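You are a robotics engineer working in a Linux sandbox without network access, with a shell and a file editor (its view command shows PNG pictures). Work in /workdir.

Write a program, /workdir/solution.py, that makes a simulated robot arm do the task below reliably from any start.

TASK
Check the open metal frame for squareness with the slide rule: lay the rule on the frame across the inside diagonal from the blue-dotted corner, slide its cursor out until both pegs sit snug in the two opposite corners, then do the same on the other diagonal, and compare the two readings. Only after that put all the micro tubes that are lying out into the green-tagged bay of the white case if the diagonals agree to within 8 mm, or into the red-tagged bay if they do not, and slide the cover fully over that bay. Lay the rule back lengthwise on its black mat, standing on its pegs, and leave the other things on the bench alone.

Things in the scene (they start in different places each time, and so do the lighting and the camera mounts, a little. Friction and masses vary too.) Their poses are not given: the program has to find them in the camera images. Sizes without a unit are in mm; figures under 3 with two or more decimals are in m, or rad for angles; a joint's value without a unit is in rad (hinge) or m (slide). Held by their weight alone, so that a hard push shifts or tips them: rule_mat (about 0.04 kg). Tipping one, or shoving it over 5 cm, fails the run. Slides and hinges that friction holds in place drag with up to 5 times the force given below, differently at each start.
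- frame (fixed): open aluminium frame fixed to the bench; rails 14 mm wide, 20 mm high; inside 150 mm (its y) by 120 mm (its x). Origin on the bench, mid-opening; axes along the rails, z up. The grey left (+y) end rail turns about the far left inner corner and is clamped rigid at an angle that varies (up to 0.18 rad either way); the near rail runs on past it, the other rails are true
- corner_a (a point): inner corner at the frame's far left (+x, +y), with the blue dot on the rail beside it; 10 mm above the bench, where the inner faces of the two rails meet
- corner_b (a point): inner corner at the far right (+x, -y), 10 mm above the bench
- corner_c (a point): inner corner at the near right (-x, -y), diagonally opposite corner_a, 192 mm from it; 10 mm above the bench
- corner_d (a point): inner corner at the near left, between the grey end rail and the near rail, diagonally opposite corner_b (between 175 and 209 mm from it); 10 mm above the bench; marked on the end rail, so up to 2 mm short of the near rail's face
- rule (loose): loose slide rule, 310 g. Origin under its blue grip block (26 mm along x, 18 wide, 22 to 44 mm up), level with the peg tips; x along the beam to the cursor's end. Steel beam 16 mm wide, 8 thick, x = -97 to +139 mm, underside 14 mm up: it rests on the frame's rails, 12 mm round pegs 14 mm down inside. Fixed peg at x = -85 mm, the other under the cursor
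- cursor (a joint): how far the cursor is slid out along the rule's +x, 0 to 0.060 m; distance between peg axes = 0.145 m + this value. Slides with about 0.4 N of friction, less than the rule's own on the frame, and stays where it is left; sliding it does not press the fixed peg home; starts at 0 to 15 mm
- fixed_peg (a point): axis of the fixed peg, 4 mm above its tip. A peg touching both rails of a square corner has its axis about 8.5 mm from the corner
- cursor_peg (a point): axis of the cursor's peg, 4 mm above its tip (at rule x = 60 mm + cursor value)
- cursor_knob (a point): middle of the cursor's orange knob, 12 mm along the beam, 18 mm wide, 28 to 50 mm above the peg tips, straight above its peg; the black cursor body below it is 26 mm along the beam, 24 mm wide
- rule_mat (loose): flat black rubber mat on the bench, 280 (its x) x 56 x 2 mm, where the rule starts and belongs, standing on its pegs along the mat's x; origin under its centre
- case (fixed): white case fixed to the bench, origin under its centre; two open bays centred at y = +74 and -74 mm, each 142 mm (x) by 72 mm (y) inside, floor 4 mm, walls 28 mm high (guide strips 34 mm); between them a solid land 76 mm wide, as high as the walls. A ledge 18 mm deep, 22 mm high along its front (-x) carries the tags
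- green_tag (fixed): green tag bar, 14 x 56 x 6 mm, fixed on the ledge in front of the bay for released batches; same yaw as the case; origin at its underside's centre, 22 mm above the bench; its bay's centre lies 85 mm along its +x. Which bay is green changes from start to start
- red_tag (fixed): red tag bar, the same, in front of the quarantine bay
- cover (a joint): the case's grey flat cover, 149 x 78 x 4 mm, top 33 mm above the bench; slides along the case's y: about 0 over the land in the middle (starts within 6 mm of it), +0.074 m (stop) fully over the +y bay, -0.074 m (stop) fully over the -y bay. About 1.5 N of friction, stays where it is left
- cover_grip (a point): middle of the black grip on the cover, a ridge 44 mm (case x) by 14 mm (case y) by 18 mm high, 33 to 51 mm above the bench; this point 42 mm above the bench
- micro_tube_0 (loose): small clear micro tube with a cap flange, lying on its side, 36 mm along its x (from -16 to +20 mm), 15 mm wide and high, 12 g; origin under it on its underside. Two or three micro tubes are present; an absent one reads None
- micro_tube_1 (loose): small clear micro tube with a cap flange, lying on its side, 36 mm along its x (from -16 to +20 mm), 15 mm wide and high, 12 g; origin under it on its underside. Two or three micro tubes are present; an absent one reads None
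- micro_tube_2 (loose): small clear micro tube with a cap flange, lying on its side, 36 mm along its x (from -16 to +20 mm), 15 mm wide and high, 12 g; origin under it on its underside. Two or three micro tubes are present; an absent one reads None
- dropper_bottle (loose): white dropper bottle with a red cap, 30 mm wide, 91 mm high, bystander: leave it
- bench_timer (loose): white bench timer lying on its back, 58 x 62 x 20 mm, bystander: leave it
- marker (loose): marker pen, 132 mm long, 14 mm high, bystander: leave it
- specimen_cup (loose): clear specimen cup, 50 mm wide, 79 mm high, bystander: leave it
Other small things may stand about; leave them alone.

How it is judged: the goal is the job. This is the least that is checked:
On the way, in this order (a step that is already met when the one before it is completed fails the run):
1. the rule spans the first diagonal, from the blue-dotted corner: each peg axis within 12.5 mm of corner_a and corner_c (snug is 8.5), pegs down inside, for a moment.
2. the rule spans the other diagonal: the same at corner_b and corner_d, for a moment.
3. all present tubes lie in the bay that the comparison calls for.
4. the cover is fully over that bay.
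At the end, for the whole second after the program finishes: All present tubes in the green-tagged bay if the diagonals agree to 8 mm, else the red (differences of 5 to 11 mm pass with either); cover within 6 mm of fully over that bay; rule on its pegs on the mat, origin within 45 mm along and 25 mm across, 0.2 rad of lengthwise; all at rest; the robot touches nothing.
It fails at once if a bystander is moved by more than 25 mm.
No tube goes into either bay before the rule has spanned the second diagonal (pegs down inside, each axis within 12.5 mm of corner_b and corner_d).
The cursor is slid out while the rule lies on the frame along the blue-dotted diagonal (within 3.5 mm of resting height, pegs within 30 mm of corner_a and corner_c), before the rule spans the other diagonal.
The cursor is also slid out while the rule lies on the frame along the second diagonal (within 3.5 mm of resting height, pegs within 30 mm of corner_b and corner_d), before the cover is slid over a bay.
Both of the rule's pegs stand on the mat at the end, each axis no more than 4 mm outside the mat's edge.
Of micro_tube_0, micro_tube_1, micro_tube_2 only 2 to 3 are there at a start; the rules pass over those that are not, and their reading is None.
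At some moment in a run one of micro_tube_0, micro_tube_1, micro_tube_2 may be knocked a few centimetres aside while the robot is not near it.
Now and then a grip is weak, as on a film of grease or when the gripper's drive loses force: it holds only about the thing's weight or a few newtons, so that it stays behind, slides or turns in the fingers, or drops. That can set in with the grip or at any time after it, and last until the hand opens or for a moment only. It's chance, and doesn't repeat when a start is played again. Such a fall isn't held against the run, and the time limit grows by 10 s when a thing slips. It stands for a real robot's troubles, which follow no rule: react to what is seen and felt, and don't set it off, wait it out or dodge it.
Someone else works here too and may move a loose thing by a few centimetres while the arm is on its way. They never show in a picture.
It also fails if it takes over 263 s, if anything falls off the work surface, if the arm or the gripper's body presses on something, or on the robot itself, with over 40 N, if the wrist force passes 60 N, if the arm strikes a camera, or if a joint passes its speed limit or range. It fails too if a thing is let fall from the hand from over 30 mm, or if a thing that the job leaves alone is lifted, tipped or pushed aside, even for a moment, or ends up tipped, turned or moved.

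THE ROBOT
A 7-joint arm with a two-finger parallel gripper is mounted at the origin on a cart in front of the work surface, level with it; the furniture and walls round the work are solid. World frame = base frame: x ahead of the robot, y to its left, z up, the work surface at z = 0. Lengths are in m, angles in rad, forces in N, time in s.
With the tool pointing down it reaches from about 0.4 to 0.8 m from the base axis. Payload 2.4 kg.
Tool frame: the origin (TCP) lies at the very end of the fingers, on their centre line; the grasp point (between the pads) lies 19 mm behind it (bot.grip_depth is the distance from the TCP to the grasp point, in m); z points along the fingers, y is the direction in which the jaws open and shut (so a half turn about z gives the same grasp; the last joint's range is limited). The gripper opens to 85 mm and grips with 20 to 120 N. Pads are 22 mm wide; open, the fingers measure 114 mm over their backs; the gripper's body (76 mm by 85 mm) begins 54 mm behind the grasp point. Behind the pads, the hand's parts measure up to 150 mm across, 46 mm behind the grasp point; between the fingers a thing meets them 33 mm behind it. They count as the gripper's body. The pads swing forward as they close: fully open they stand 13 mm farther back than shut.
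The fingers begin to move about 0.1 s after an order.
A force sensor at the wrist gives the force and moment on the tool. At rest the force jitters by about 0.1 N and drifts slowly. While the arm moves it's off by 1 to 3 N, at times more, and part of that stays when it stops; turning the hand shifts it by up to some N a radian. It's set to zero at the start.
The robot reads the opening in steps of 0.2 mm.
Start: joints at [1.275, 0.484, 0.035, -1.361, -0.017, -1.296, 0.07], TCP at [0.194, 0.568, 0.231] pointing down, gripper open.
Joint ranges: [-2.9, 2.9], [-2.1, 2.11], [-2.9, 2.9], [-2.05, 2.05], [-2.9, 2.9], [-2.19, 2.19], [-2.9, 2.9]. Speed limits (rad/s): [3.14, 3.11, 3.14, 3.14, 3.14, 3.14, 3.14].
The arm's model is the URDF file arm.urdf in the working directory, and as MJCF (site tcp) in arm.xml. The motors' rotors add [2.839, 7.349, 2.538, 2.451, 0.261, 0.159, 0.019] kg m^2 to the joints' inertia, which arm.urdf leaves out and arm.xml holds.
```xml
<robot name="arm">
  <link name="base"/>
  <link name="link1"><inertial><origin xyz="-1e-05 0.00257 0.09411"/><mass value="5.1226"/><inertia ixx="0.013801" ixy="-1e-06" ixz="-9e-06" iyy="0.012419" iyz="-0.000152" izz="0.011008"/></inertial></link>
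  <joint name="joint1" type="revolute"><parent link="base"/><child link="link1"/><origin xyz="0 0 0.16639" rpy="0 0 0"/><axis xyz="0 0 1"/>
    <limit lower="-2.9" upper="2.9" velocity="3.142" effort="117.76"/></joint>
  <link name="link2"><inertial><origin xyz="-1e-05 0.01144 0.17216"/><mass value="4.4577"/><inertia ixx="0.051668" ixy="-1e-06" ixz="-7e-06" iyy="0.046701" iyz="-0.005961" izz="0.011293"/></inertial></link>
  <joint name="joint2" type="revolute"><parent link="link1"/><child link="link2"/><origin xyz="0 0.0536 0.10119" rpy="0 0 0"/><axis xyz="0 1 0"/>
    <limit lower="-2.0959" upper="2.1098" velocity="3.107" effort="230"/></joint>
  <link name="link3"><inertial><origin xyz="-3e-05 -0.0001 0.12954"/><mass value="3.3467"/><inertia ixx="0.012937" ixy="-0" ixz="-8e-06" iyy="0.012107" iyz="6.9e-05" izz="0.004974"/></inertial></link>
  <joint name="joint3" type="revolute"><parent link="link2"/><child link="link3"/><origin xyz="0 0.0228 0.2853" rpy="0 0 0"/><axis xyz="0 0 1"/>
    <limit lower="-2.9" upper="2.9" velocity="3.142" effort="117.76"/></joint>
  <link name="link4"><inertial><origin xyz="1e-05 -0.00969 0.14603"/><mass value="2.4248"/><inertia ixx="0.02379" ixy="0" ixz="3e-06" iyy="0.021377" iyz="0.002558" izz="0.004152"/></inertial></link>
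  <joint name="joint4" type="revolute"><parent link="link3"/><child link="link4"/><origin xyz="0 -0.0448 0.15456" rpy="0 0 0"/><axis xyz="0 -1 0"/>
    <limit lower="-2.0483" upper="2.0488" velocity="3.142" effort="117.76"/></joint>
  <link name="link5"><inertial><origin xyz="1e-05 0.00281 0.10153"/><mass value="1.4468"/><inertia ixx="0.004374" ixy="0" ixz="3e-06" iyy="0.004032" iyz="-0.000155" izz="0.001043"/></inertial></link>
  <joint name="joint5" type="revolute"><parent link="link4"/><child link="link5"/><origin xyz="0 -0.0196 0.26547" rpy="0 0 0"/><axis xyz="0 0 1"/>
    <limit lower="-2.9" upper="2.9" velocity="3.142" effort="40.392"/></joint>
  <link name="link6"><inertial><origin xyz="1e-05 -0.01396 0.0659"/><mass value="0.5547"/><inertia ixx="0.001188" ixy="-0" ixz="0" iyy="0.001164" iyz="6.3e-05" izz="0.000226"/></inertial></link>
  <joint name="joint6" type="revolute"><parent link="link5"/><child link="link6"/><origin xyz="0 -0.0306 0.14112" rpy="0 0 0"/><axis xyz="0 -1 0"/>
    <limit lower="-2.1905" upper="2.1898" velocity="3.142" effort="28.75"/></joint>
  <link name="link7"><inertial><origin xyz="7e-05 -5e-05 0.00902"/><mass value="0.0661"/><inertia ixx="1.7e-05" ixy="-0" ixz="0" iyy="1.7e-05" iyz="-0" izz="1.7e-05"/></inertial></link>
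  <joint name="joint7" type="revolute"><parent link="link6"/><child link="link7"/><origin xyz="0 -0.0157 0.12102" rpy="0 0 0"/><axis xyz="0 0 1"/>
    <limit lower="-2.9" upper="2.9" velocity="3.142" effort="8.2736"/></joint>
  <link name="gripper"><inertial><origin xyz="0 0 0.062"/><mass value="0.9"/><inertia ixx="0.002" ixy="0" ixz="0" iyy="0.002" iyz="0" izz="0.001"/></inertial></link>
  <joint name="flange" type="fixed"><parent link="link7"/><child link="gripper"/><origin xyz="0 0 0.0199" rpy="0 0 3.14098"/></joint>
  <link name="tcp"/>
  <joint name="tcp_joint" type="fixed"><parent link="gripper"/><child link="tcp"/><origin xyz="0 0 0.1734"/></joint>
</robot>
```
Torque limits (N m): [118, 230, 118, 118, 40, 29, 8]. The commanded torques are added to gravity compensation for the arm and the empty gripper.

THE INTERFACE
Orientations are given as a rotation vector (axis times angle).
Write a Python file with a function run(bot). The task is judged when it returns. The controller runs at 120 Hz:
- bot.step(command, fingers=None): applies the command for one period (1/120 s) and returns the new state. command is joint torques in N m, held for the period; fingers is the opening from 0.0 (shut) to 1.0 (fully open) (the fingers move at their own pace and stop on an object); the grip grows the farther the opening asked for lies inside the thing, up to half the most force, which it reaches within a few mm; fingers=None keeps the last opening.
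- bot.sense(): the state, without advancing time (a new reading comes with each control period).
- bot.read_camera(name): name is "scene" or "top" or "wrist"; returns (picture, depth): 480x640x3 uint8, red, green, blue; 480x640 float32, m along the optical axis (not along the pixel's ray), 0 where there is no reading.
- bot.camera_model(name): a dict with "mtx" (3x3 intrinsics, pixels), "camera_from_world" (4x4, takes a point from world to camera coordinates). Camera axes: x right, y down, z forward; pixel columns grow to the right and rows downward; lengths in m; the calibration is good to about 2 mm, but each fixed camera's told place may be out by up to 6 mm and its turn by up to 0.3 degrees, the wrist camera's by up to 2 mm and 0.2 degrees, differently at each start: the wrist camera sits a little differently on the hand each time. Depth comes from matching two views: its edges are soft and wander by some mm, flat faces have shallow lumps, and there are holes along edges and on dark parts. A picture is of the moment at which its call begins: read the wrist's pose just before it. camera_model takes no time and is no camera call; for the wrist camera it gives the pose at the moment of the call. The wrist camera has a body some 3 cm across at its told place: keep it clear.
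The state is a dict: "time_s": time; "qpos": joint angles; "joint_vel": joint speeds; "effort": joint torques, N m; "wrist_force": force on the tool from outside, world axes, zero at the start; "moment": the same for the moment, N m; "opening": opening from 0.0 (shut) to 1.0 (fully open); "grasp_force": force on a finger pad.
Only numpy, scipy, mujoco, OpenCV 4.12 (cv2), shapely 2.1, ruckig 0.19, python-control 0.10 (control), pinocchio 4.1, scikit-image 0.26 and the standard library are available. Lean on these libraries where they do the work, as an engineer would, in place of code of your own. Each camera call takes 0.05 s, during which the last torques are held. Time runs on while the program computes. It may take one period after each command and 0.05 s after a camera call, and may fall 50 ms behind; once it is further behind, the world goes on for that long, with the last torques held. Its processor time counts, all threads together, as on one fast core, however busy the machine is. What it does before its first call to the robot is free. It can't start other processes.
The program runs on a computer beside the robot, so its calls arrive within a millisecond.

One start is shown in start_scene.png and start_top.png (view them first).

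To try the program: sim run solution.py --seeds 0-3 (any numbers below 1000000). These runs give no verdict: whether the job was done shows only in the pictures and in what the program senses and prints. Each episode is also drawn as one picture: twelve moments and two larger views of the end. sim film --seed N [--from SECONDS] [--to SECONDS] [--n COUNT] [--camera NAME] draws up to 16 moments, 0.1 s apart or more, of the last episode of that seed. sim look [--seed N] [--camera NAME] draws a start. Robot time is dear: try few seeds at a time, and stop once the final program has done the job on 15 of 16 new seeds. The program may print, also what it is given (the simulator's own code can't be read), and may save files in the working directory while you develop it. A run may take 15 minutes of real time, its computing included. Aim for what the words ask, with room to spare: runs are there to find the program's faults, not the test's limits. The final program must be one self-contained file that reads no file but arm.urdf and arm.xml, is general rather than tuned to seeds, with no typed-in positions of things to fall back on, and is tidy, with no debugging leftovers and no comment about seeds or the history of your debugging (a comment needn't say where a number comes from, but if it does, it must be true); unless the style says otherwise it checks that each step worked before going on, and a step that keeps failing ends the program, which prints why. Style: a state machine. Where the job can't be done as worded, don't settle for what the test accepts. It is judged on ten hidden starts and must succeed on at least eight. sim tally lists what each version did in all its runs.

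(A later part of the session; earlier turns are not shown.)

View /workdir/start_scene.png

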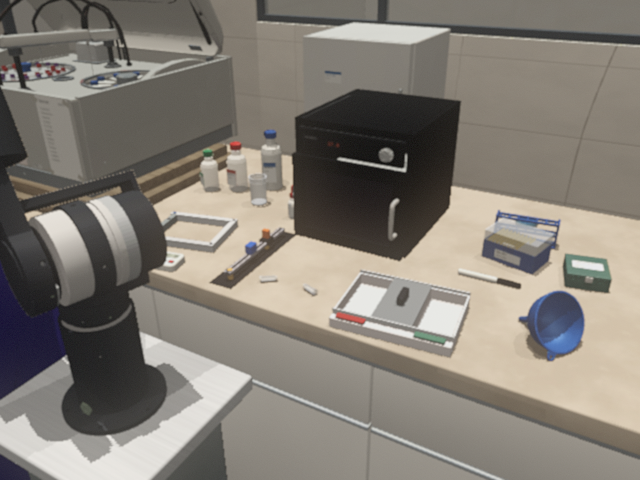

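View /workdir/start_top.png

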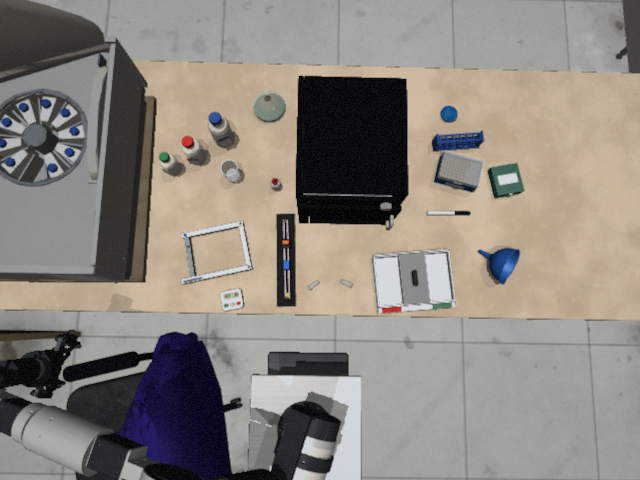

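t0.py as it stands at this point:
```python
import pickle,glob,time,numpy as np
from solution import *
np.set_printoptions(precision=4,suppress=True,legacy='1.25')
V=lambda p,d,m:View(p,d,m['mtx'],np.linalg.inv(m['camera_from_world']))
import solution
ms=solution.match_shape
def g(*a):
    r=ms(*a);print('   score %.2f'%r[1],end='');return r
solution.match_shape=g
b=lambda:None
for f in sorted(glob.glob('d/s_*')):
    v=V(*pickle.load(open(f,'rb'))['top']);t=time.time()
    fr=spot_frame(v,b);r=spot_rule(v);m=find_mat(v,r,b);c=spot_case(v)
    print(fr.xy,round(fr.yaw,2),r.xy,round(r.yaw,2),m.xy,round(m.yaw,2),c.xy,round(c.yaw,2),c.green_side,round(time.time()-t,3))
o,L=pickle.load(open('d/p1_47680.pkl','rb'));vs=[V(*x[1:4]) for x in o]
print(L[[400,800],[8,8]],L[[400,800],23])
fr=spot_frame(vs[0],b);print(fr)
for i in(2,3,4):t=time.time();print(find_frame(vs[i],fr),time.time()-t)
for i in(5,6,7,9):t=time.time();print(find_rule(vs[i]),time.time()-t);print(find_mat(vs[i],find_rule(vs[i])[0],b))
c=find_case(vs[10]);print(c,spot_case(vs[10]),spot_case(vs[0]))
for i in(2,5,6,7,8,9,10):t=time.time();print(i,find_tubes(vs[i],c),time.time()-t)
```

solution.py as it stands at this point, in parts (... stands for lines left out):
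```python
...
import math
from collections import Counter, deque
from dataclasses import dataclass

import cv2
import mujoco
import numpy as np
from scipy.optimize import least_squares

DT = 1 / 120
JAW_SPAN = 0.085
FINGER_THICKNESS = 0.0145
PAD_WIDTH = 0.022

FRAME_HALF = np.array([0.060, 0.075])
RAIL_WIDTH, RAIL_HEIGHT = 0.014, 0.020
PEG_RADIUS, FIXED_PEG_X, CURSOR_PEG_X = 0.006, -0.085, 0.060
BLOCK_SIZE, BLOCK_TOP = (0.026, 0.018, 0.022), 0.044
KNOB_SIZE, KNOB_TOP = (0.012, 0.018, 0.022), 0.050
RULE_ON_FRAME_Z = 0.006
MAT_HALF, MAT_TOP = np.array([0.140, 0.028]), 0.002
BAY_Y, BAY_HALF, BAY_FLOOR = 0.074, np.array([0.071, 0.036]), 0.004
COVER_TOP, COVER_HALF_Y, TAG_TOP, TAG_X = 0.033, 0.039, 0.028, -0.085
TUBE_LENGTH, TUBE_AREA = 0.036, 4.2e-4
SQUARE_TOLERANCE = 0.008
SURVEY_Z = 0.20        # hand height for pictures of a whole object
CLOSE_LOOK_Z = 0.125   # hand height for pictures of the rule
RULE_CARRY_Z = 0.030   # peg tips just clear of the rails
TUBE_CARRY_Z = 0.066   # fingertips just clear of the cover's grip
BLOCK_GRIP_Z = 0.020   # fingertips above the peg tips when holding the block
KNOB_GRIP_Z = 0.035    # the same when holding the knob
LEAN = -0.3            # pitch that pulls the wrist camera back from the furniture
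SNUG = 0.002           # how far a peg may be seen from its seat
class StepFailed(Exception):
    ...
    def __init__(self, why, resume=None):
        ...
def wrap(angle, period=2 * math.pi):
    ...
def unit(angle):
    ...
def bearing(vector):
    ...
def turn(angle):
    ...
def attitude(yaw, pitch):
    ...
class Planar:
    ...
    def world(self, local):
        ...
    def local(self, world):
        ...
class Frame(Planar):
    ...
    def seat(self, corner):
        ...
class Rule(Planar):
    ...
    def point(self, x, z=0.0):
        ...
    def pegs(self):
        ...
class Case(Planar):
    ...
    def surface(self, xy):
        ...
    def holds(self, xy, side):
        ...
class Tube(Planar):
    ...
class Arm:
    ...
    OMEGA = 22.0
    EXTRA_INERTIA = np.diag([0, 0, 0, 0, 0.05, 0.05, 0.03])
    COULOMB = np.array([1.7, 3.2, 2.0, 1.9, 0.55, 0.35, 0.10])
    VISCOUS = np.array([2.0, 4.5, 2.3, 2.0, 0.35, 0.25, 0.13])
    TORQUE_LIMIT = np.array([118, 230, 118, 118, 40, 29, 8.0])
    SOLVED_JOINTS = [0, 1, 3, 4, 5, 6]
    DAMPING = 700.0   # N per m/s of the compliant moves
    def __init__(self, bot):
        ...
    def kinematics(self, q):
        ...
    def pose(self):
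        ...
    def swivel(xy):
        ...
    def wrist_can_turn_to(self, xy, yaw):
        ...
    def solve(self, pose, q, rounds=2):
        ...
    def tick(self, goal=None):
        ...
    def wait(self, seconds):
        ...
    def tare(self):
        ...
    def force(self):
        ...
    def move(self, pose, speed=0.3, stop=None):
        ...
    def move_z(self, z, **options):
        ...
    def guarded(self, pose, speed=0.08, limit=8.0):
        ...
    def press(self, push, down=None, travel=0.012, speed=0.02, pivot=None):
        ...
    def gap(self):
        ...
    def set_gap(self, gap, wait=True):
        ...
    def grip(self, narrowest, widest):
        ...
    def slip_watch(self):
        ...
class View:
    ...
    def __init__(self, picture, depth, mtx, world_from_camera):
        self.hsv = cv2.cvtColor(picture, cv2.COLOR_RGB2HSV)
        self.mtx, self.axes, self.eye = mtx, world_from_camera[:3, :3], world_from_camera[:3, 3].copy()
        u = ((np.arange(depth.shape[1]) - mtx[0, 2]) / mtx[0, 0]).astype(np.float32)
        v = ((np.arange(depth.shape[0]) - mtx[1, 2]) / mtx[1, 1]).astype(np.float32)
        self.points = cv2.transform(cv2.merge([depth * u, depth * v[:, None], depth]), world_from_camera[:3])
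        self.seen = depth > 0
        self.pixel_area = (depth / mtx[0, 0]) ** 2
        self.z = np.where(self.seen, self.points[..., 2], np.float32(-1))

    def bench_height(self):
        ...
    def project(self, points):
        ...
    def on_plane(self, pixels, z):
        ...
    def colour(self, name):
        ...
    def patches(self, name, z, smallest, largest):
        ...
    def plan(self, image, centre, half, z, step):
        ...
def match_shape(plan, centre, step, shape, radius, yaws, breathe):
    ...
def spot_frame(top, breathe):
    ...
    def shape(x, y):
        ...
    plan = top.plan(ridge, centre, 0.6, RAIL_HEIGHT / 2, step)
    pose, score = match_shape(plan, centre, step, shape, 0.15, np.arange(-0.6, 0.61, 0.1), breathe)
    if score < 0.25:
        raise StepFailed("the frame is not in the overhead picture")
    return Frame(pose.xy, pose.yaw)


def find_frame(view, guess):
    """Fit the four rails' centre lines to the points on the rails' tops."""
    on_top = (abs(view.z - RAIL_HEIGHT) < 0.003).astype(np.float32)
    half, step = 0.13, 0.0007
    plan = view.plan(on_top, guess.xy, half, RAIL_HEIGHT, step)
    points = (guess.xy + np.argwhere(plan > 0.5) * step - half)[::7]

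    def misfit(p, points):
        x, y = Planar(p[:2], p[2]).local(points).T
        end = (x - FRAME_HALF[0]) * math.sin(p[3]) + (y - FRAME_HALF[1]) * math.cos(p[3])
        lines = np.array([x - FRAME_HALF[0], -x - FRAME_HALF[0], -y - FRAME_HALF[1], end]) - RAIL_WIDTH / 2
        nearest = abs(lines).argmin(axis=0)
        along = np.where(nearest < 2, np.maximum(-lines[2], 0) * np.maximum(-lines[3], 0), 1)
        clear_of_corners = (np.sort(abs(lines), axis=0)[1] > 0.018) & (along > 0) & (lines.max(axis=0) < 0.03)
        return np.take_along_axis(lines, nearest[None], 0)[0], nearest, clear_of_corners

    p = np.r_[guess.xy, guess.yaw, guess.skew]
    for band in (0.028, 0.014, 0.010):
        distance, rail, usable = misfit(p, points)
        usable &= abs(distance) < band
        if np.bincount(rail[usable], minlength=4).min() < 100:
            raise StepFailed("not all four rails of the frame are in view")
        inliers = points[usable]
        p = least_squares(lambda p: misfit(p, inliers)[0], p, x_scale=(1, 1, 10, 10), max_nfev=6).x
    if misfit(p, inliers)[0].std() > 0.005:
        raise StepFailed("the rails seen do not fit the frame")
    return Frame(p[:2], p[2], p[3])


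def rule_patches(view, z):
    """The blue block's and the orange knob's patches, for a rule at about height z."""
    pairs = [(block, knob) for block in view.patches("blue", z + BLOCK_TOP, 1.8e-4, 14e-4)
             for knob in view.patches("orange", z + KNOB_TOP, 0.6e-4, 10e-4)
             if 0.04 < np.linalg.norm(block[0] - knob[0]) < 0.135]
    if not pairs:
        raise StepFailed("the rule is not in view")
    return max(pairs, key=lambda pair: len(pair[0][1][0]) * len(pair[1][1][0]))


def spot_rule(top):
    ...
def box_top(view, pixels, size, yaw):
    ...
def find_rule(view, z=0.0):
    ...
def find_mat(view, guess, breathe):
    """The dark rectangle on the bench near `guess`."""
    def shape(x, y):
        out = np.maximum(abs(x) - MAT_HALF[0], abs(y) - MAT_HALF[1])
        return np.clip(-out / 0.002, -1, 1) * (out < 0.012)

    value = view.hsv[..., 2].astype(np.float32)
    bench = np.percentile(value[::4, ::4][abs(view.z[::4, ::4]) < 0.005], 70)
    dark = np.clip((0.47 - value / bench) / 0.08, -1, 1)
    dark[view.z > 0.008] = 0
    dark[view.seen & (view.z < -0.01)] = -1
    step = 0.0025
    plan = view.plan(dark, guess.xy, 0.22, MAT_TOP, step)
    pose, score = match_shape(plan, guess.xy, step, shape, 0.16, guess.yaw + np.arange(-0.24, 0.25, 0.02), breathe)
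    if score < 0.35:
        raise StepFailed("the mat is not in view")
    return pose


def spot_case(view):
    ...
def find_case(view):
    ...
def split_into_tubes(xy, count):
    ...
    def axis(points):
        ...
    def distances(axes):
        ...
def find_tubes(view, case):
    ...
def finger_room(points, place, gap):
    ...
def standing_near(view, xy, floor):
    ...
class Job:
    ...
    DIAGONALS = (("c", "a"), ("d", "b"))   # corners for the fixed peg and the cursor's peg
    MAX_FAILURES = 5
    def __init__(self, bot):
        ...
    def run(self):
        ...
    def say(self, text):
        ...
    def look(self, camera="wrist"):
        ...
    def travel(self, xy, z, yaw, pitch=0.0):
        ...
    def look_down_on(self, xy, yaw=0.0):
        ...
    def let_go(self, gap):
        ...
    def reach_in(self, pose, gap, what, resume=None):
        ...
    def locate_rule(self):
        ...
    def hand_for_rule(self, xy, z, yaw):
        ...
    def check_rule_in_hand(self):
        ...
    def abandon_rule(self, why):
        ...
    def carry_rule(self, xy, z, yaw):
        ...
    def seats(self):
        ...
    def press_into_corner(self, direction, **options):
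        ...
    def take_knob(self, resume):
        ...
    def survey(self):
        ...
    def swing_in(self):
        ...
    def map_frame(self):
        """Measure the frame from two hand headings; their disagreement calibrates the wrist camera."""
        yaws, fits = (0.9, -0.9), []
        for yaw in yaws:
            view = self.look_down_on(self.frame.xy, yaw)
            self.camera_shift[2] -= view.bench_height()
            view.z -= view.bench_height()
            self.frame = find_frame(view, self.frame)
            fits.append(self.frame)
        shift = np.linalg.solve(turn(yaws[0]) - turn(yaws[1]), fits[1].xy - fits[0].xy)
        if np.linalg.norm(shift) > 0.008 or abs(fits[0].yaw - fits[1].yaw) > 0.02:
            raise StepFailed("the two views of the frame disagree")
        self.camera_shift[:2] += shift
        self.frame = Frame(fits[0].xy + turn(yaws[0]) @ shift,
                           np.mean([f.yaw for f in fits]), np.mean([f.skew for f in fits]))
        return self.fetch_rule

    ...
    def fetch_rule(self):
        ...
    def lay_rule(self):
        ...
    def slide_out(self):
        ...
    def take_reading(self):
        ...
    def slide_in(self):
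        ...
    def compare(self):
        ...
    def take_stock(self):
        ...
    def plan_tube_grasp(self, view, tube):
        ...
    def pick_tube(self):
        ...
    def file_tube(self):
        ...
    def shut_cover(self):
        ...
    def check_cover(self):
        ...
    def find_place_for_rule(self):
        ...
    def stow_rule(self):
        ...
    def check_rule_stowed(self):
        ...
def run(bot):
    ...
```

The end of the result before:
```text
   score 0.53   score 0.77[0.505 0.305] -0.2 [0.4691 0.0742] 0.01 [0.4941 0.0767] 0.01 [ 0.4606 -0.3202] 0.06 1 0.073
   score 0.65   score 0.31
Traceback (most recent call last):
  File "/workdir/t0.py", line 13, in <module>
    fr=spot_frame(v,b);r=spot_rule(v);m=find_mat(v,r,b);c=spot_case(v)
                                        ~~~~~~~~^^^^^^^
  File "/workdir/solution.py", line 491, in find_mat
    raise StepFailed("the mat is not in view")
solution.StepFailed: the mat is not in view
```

```bash
cd /workdir; sed -i 's|np.clip((0.47 - value / bench) / 0.08, -1, 1)|np.clip((0.62 - value / bench) / 0.3, -1, 1)|; s|if score < 0.35:|if score < 0.25:|' solution.py; python t0.py
```

```text
   score 0.53   score 0.78[0.505 0.305] -0.2 [0.4691 0.0742] 0.01 [0.4941 0.0767] 0.01 [ 0.4606 -0.3202] 0.06 1 0.099
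   score 0.65   score 0.30[0.5   0.265] -0.0 [0.4638 0.0548] -0.03 [0.4713 0.0573] -0.03 [ 0.4234 -0.3327] -0.02 -1 0.068
   score 0.65   score 0.97[0.525 0.275] 0.2 [0.464  0.0766] -0.09 [0.4815 0.0741] -0.09 [ 0.4501 -0.2978] -0.01 1 0.058
   score 0.61   score 0.73[0.535 0.265] -0.2 [0.4641 0.0797] -0.01 [0.4841 0.0772] -0.03 [ 0.4541 -0.3262] -0.11 -1 0.062
   score 0.52   score 0.82[0.54 0.3 ] -0.1 [0.474  0.0749] 0.06 [0.499  0.0774] 0.06 [ 0.4331 -0.3083] -0.1 1 0.061
   score 0.66   score 0.95[0.515 0.265] -0.1 [0.4489 0.0664] 0.07 [0.4739 0.0664] 0.03 [ 0.4278 -0.3282] 0.18 1 0.064
   score 0.64   score 1.01[0.51 0.29] -0.2 [0.4697 0.0656] -0.0 [0.4847 0.0631] 0.06 [ 0.4532 -0.3078] -0.15 -1 0.055
   score 0.56   score 0.65[0.525 0.3  ] -0.3 [0.4629 0.0804] 0.1 [0.4829 0.0779] 0.08 [ 0.4328 -0.314 ] -0.06 -1 0.081
   score 0.72   score 0.71[0.525 0.26 ] -0.0 [0.4589 0.0619] -0.02 [0.4839 0.0594] 0.02 [ 0.4427 -0.3302] -0.14 -1 0.055
   score 0.63   score 0.61[0.535 0.295] -0.2 [0.4849 0.0721] 0.05 [0.4999 0.0746] 0.03 [ 0.4364 -0.3004] -0.02 1 0.057
   score 0.63   score 0.94[0.515 0.305] -0.2 [0.4632 0.081 ] 0.01 [0.4832 0.081 ] -0.01 [ 0.4464 -0.3069] -0.18 1 0.059
   score 0.52   score 0.86[0.49 0.28] -0.3 [0.4663 0.0646] 0.02 [0.4838 0.0671] 0.0 [ 0.4369 -0.3113] 0.19 1 0.053
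[-0.0034  1.5741] [ 0.6173 -0.9603]
   score 0.67Frame(xy=array([0.51 , 0.305]), yaw=0.19999999999999984, skew=0.0)
Frame(xy=array([0.5149, 0.3002]), yaw=0.21634626754652056, skew=0.004856214680003934) 0.030817270278930664
Frame(xy=array([0.515 , 0.3002]), yaw=0.22192517391455918, skew=0.006417139854295832) 0.028749465942382812
Frame(xy=array([0.5132, 0.2981]), yaw=0.2267861187817836, skew=0.017704036944813466) 0.022775888442993164
(Rule(xy=array([0.4633, 0.0594]), yaw=0.0050297772792082815, z=0.0018929501473903682, pitch=0.0, cursor=0.0025394131826734084), True) 0.002545595169067383
   score 0.89Planar(xy=array([0.4833, 0.0569]), yaw=0.0050297772792081705)
(Rule(xy=array([0.4634, 0.0596]), yaw=0.003948573950963186, z=0.0020299104452133204, pitch=0.0, cursor=0.0023416343355758887), True) 0.0026292800903320312
   score 0.87Planar(xy=array([0.4834, 0.0571]), yaw=0.003948573950963075)
(Rule(xy=array([0.4637, 0.06  ]), yaw=-0.0016814326990061306, z=0.0019400303661823298, pitch=0.0, cursor=0.002098385322625955), True) 0.0025682449340820312
   score 0.72Planar(xy=array([0.4262, 0.0575]), yaw=-0.0016814326990062416)
(Rule(xy=array([0.4637, 0.06  ]), yaw=-0.0002338940678725712, z=0.0018729527890682246, pitch=0.0, cursor=0.0021875342157104266), True) 0.002765178680419922
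   score 0.74Planar(xy=array([0.4237, 0.0575]), yaw=-0.00023389406787268223)
Case(xy=array([ 0.441 , -0.3267]), yaw=0.10106727719116693, green_side=-1, cover=3.02439624019382e-05) Case(xy=array([ 0.4395, -0.3269]), yaw=0.10106727719116693, green_side=-1, cover=0.0) Case(xy=array([ 0.4362, -0.3194]), yaw=0.09956671661825678, green_side=-1, cover=0.0)
2 [] 0.003954887390136719
5 [Tube(xy=array([ 0.4707, -0.067 ]), yaw=-2.895845323267614, floor=0.0), Tube(xy=array([ 0.4094, -0.0078]), yaw=2.980242775095891, floor=0.0), Tube(xy=array([ 0.4089, -0.1103]), yaw=-2.811512408882895, floor=0.0)] 0.0066492557525634766
6 [Tube(xy=array([ 0.4716, -0.0662]), yaw=-2.8638115373572357, floor=0.0)] 0.00426030158996582
7 [Tube(xy=array([ 0.4717, -0.0667]), yaw=-2.8402040151205945, floor=0.0), Tube(xy=array([ 0.4094, -0.0084]), yaw=3.0231018658678424, floor=0.0), Tube(xy=array([ 0.4099, -0.1108]), yaw=-2.8157841336871594, floor=0.0)] 0.005486726760864258
8 [Tube(xy=array([ 0.4718, -0.0672]), yaw=-2.8416925640958004, floor=0.0), Tube(xy=array([ 0.4096, -0.0087]), yaw=3.000601123970662, floor=0.0)] 0.00791025161743164
9 [Tube(xy=array([ 0.472, -0.067]), yaw=-2.8457629560301627, floor=0.0), Tube(xy=array([ 0.4092, -0.0081]), yaw=3.0029658568248476, floor=0.0), Tube(xy=array([ 0.4102, -0.1106]), yaw=-2.829673764402592, floor=0.0)] 0.008738279342651367
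10 [Tube(xy=array([ 0.4115, -0.1113]), yaw=-2.789380204917292, floor=0.0)] 0.007506608963012695
```

```bash
cd /workdir; sed -i '/def find_mat/,/return pose/s|score < 0.25|score < 0.15|' solution.py; cat > t1.py <<'E'
import pickle,numpy as np
from solution import *
V=lambda p,d,m:View(p,d,m['mtx'],np.linalg.inv(m['camera_from_world']))
o,L=pickle.load(open('d/p1_47680.pkl','rb'));vs=[V(*x[1:4]) for x in o]
fr=spot_frame(vs[0],lambda:0);ims=[]
for i in(2,4):
    f=find_frame(vs[i],fr);v=vs[i];h,s=.125,.0003
    im=v.plan(o[i][1][...,::-1].copy(),fr.xy,h,.02,s);m=v.plan((abs(v.z-.02)<.003).astype('f4'),fr.xy,h,.02,s)>.5
    cv2.drawContours(im,cv2.findContours(m.astype('u1'),cv2.RETR_LIST,1)[0],-1,(0,255,0))
    for k in(0,.014):
        P=f.world(np.array([(1,1),(1,-1),(-1,-1),(-1,1)])*(FRAME_HALF+k));cv2.polylines(im,[((P-fr.xy+h)/s)[:,::-1].round().astype('i4')],True,(0,0,255))
    ims.append(im)
cv2.imwrite('m.png',np.hstack(ims))
E
python t1.py
```

View /workdir/m.png

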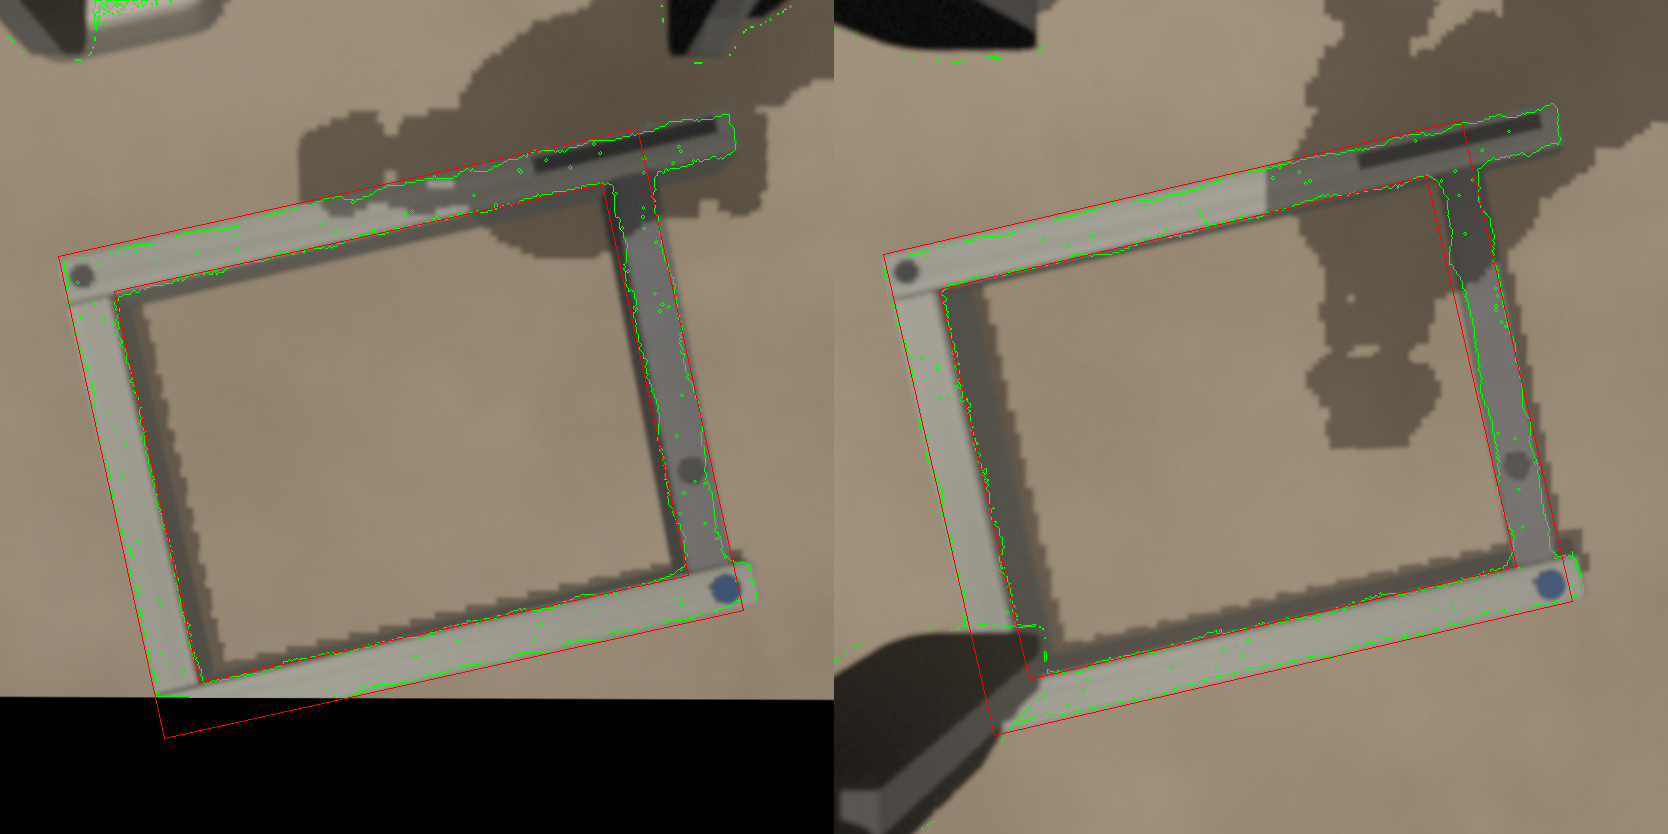

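```bash
cd /workdir; cat > ed.py <<'E'
s=open('solution.py').read()
a=s.index('def find_frame');b=s.index('def rule_patches')
s=s[:a]+'''def rail_offsets(p, points):
    """Signed distances of points from the centre lines of the far, near, right and end rails."""
    x, y = Planar(p[:2], p[2]).local(points).T
    end = (x - FRAME_HALF[0]) * math.sin(p[3]) + (y - FRAME_HALF[1]) * math.cos(p[3])
    return np.array([x - FRAME_HALF[0], -x - FRAME_HALF[0], -y - FRAME_HALF[1], end]) - RAIL_WIDTH / 2


def fit_rails(p, points, rails, scale):
    """Frame parameters (x, y, yaw, skew) that put each point on the centre line of its rail."""
    return least_squares(lambda p: rail_offsets(p, points)[rails, np.arange(len(rails))], p,
                         x_scale=(1, 1, 10, 10), loss="soft_l1", f_scale=scale, max_nfev=8).x


def rail_middle(view, station):
    """The middle of a rail near `station` (whose x crosses it), from its top's two edges in colour."""
    step = 0.0002
    across, along = np.arange(-50, 51) * step, np.linspace(-0.007, 0.007, 15)
    grid = station.world(np.dstack(np.meshgrid(across, along)))
    pixels = view.project(np.dstack([grid, np.full(grid.shape[:2], RAIL_HEIGHT)]))
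    if np.median(abs(cv2.remap(view.z, pixels, None, cv2.INTER_NEAREST)[:, 50] - RAIL_HEIGHT)) > 0.003:
        return None
    profile = cv2.remap(view.picture, pixels, None, cv2.INTER_LINEAR).mean(axis=0)
    edge = np.sqrt(np.linalg.norm(gaussian_filter1d(profile, 2, axis=0, order=1), axis=1))
    width = round(RAIL_WIDTH / step)
    return station.world((across[np.argmax(edge[:-width] + edge[width:])] + RAIL_WIDTH / 2, 0))


def find_frame(view, guess, breathe):
    """Fit the rails to the points at their height, then refine the fit on their edges in colour."""
    half, step = 0.13, 0.002
    plan = view.plan((abs(view.z - RAIL_HEIGHT) < 0.003).astype(np.float32), guess.xy, half, RAIL_HEIGHT, step)
    points = guess.xy + np.argwhere(plan > 0.5) * step - half
    p = np.r_[guess.xy, guess.yaw, guess.skew]
    for band in (0.028, 0.014, 0.010):
        offsets = rail_offsets(p, points)
        nearest, second = np.sort(abs(offsets), axis=0)[:2]
        usable = (nearest < band) & (second > 0.018) & (offsets.max(axis=0) < band)
        rails = abs(offsets).argmin(axis=0)[usable]
        if np.bincount(rails, minlength=4).min() < 40:
            raise StepFailed("not all four rails of the frame are in view")
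        p = fit_rails(p, points[usable], rails, 0.01)
        breathe()

    frame, (x, y) = Planar(p[:2], p[2]), FRAME_HALF + RAIL_WIDTH / 2
    end = (0, y + FRAME_HALF[0] * math.tan(p[3]))
    middles, rails = [], []
    for rail, (centre, normal) in enumerate([((x, 0), 0), ((-x, 0), 0), ((0, -y), math.pi / 2),
                                             (end, math.pi / 2 - p[3])]):
        line = Planar(frame.world(centre), frame.yaw + normal)
        for along in np.linspace(-1, 1, 7) * (0.06 if rail < 2 else 0.048):
            middle = rail_middle(view, Planar(line.world((0, along)), line.yaw))
            if middle is not None:
                middles.append(middle)
                rails.append(rail)
        if rails.count(rail) < 3:
            raise StepFailed("the frame's rails are not where they were expected")
        breathe()
    p = fit_rails(p, np.array(middles), np.array(rails), 0.0002)
    return Frame(p[:2], p[2], p[3])


'''+s[b:]
s=s.replace("        self.hsv = cv2","        self.picture = picture\n        self.hsv = cv2")
s=s.replace("from scipy.optimize","from scipy.ndimage import gaussian_filter1d\nfrom scipy.optimize")
s=s.replace("find_frame(view, self.frame)","find_frame(view, self.frame, self.arm.tick)")
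open('solution.py','w').write(s)
E
python ed.py; sed -i 's/find_frame(vs\[i\],fr)/find_frame(vs[i],fr,b)/' t0.py; python t0.py | grep Frame
cat > go.sh <<'E'
cat solution.py dev_tail.py > dev.py; sim run dev.py --seeds $1
E
bash go.sh 1; cat d/r_*.txt
```

```text
   score 0.67Frame(xy=array([0.51 , 0.305]), yaw=0.19999999999999984, skew=0.0)
Frame(xy=array([0.5152, 0.2996]), yaw=0.22644109731784093, skew=0.03165395645959361) 0.03496742248535156
Frame(xy=array([0.5153, 0.2996]), yaw=0.22448198326554378, skew=0.031056233155338335) 0.030169248580932617
Frame(xy=array([0.5136, 0.2969]), yaw=0.2242487781269936, skew=0.03088989232989516) 0.030922889709472656
seed 1: ran (81.96 s, 0.07 s of it while the program computed)
  peaks (forces smoothed over 0.04 s; joint_speed as a share of its limit): {'wrist_N': 10.37, 'joint_speed': 0.6}; upsets: ['micro_tube_1 knocked at 38.7 s']
  printed:
    [ 23.1 s] slide_out: the rule does not lie with its fixed peg home
    [ 37.7 s] slide_out: the rule does not lie with its fixed peg home
    [ 53.1 s] slide_out: the rule does not lie with its fixed peg home
    [ 66.5 s] slide_out: the rule does not lie with its fixed peg home
    [ 80.6 s] slide_out: the rule does not lie with its fixed peg home
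    [ 80.6 s] giving up, because slide_out failed 5 times
    tag 838783 expected 175.4 178.4 shift [ 0.6 -2.1 -0.1] minq4 -1.82 maxq7 1.54
seed 1 drawn, picture: /workdir/pics/film_17_1.png
1 run
0.4 v0 spot_frame Frame(xy=array([0.51, 0.31]), yaw=0.2999, skew=0.0)
0.6 v0 find_mat Planar(xy=array([0.4815, 0.0628]), yaw=0.0070)
3.8 v2 find_frame Frame(xy=array([0.5136, 0.2985]), yaw=0.2264, skew=0.0390)
6.0 v3 find_frame Frame(xy=array([0.5169, 0.2994]), yaw=0.2248, skew=0.0299)
8.0 v4 find_rule (Rule(xy=array([0.464 , 0.0577]), yaw=0.0014, z=0.0019, pitch=0.0, cursor=0.0022), True)
11.2 v5 find_rule (Rule(xy=array([0.4659, 0.0574]), yaw=0.0048, z=0.0295, pitch=0.0, cursor=0.0021), True)
   inhand True (array([-0.0001, -0.    , -0.0205]), 0.0) goal [0.466  0.0577 0.05   0.0014 0.    ]
13.8 v6 find_rule (Rule(xy=array([0.518 , 0.3026]), yaw=1.1381, z=0.0303, pitch=0.0, cursor=0.0021), True)
   inhand True (array([ 0.0001, -0.    , -0.0201]), 0.0) goal [0.5179 0.3026 0.0505 1.1331 0.    ]
   press 15.6+1.4 True pose [ 0.5138  0.2951  0.0285  1.1348 -0.0052] F [4.  5.9 2.4]
   press 17.0+1.3 True pose [0.5147 0.2948 0.0279 1.1301 0.0013] F [0.8 6.8 1.6]
   press 18.3+1.2 True pose [0.513  0.2954 0.0284 1.1402 0.0002] F [ 6.   3.4 -1. ]
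   press 19.4+1.3 True pose [ 0.5144  0.2949  0.028   1.1286 -0.    ] F [3.1 3.9 0.8]
   press 20.8+0.6 True pose [0.5144 0.2949 0.0265 1.1292 0.0026] F [0.3 1.7 4.3]
23.1 v7 find_rule (Rule(xy=array([0.5135, 0.2929]), yaw=1.1324, z=0.0061, pitch=0.0, cursor=0.0042), True)
SAY slide_out: the rule does not lie with its fixed peg home
23.6 v8 find_rule (Rule(xy=array([0.5133, 0.2931]), yaw=1.1297, z=0.0060, pitch=0.0, cursor=0.0041), True)
24.1 v9 find_rule (Rule(xy=array([0.5134, 0.2928]), yaw=1.1326, z=0.0060, pitch=0.0, cursor=0.0042), True)
27.2 v10 find_rule (Rule(xy=array([0.515 , 0.2969]), yaw=1.1365, z=0.0291, pitch=0.0, cursor=0.0020), True)
   inhand True (array([ 0.0023,  0.    , -0.0208]), 0.0) goal [0.5142 0.2946 0.05   1.1327 0.    ]
27.7 v11 find_rule (Rule(xy=array([0.5176, 0.3039]), yaw=1.1390, z=0.0311, pitch=0.0, cursor=0.0021), True)
   inhand True (array([ 0.0035,  0.    , -0.0197]), 0.0) goal [0.5168 0.3004 0.0508 1.1331 0.    ]
   press 29.4+1.3 True pose [ 0.513   0.2928  0.028   1.134  -0.0053] F [4.  6.1 2.1]
   press 30.8+1.2 True pose [0.5137 0.2925 0.0274 1.1302 0.0011] F [0.6 7.3 1.7]
   press 31.9+1.1 True pose [0.5122 0.2931 0.0279 1.1394 0.0005] F [ 6.   2.8 -1.1]
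   press 33.1+1.2 True pose [ 0.5133  0.2927  0.0276  1.1307 -0.0004] F [3.  3.9 0.9]
   press 34.3+1.8 True pose [0.5134 0.2928 0.0265 1.132  0.0001] F [0.7 1.1 3. ]
37.7 v12 find_rule (Rule(xy=array([0.5133, 0.293 ]), yaw=1.1330, z=0.0059, pitch=0.0, cursor=0.0042), True)
SAY slide_out: the rule does not lie with its fixed peg home
38.2 v13 find_rule (Rule(xy=array([0.5133, 0.2929]), yaw=1.1322, z=0.0060, pitch=0.0, cursor=0.0042), True)
38.7 v14 find_rule (Rule(xy=array([0.5132, 0.2929]), yaw=1.1307, z=0.0060, pitch=0.0, cursor=0.0044), True)
41.8 v15 find_rule (Rule(xy=array([0.5148, 0.2967]), yaw=1.1366, z=0.0292, pitch=0.0, cursor=0.0021), True)
   inhand True (array([ 0.0021,  0.    , -0.0207]), 0.0) goal [0.514  0.2947 0.05   1.1307 0.    ]
42.4 v16 find_rule (Rule(xy=array([0.5175, 0.3042]), yaw=1.1363, z=0.0310, pitch=0.0, cursor=0.0021), True)
   inhand True (array([ 0.0035,  0.    , -0.0197]), 0.0) goal [0.5169 0.3006 0.0507 1.1331 0.    ]
   press 44.1+1.3 True pose [ 0.5129  0.2929  0.028   1.1341 -0.0053] F [4.  6.1 2.1]
   press 45.4+1.2 True pose [0.5137 0.2926 0.0274 1.1302 0.0013] F [0.7 7.  1.7]
   press 46.6+1.2 True pose [0.5121 0.2932 0.028  1.1391 0.0003] F [ 5.9  3.  -1.2]
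   press 47.8+1.2 True pose [ 0.5133  0.2928  0.0276  1.1303 -0.0002] F [3.1 3.9 0.8]
   press 49.0+2.4 True pose [ 0.5133  0.2929  0.0265  1.1326 -0.0001] F [1.  2.3 3.6]
53.1 v17 find_rule (Rule(xy=array([0.5133, 0.2932]), yaw=1.1339, z=0.0060, pitch=0.0, cursor=0.0041), True)
SAY slide_out: the rule does not lie with its fixed peg home
53.6 v18 find_rule (Rule(xy=array([0.5132, 0.2931]), yaw=1.1341, z=0.0059, pitch=0.0, cursor=0.0041), True)
54.1 v19 find_rule (Rule(xy=array([0.5132, 0.293 ]), yaw=1.1364, z=0.0060, pitch=0.0, cursor=0.0043), True)
57.2 v20 find_rule (Rule(xy=array([0.5148, 0.2966]), yaw=1.1402, z=0.0292, pitch=0.0, cursor=0.0022), True)
   inhand True (array([ 0.0019,  0.    , -0.0207]), 0.0) goal [0.5141 0.2948 0.05   1.1365 0.    ]
57.7 v21 find_rule (Rule(xy=array([0.5178, 0.3041]), yaw=1.1328, z=0.0310, pitch=0.0, cursor=0.0022), True)
   inhand True (array([ 0.0033,  0.    , -0.0197]), 0.0) goal [0.517  0.3008 0.0507 1.1331 0.    ]
   press 59.5+1.4 True pose [ 0.5131  0.2929  0.028   1.1341 -0.0055] F [4.  6.  2.1]
   press 60.8+1.2 True pose [0.5139 0.2926 0.0274 1.1297 0.0014] F [0.7 7.1 1.7]
   press 62.0+1.2 True pose [0.5124 0.2932 0.0279 1.1393 0.0004] F [ 6.2  3.1 -1.3]
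   press 63.2+1.2 True pose [ 0.5135  0.2928  0.0276  1.1303 -0.0005] F [2.9 4.1 0.9]
   press 64.4+0.5 True pose [0.5136 0.2928 0.0265 1.1303 0.0019] F [0.3 2.1 4. ]
66.5 v22 find_rule (Rule(xy=array([0.5136, 0.293 ]), yaw=1.1299, z=0.0059, pitch=0.0, cursor=0.0041), True)
SAY slide_out: the rule does not lie with its fixed peg home
67.1 v23 find_rule (Rule(xy=array([0.5135, 0.2929]), yaw=1.1300, z=0.0060, pitch=0.0, cursor=0.0042), True)
67.6 v24 find_rule (Rule(xy=array([0.5135, 0.293 ]), yaw=1.1287, z=0.0059, pitch=0.0, cursor=0.0041), True)
70.7 v25 find_rule (Rule(xy=array([0.515, 0.297]), yaw=1.1348, z=0.0292, pitch=0.0, cursor=0.0022), True)
   inhand True (array([ 0.0022,  0.    , -0.0208]), 0.0) goal [0.5143 0.2948 0.05   1.1287 0.    ]
71.2 v26 find_rule (Rule(xy=array([0.5176, 0.3037]), yaw=1.1376, z=0.0311, pitch=0.0, cursor=0.0021), True)
   inhand True (array([ 0.0033,  0.    , -0.0196]), 0.0) goal [0.5169 0.3005 0.0508 1.1331 0.    ]
   press 72.9+1.4 True pose [ 0.513   0.2929  0.028   1.1341 -0.0054] F [4.  6.1 1.8]
   press 74.3+1.2 True pose [0.5137 0.2926 0.0274 1.1302 0.0013] F [0.6 7.  1.5]
   press 75.5+1.2 True pose [0.5122 0.2933 0.0279 1.1393 0.0002] F [ 6.2  2.9 -1.5]
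   press 76.7+1.2 True pose [ 0.5133  0.2929  0.0275  1.1309 -0.0003] F [3.1 3.9 0.8]
   press 77.9+1.0 True pose [0.5134 0.2928 0.0265 1.1313 0.0028] F [0.5 1.3 5.7]
80.6 v27 find_rule (Rule(xy=array([0.5134, 0.2931]), yaw=1.1326, z=0.0060, pitch=0.0, cursor=0.0041), True)
SAY slide_out: the rule does not lie with its fixed peg home
SAY giving up, because slide_out failed 5 times
shift [ 0.0006 -0.0021 -0.0001] frame Frame(xy=array([0.5156, 0.2976]), yaw=0.2256, skew=0.0345)
```

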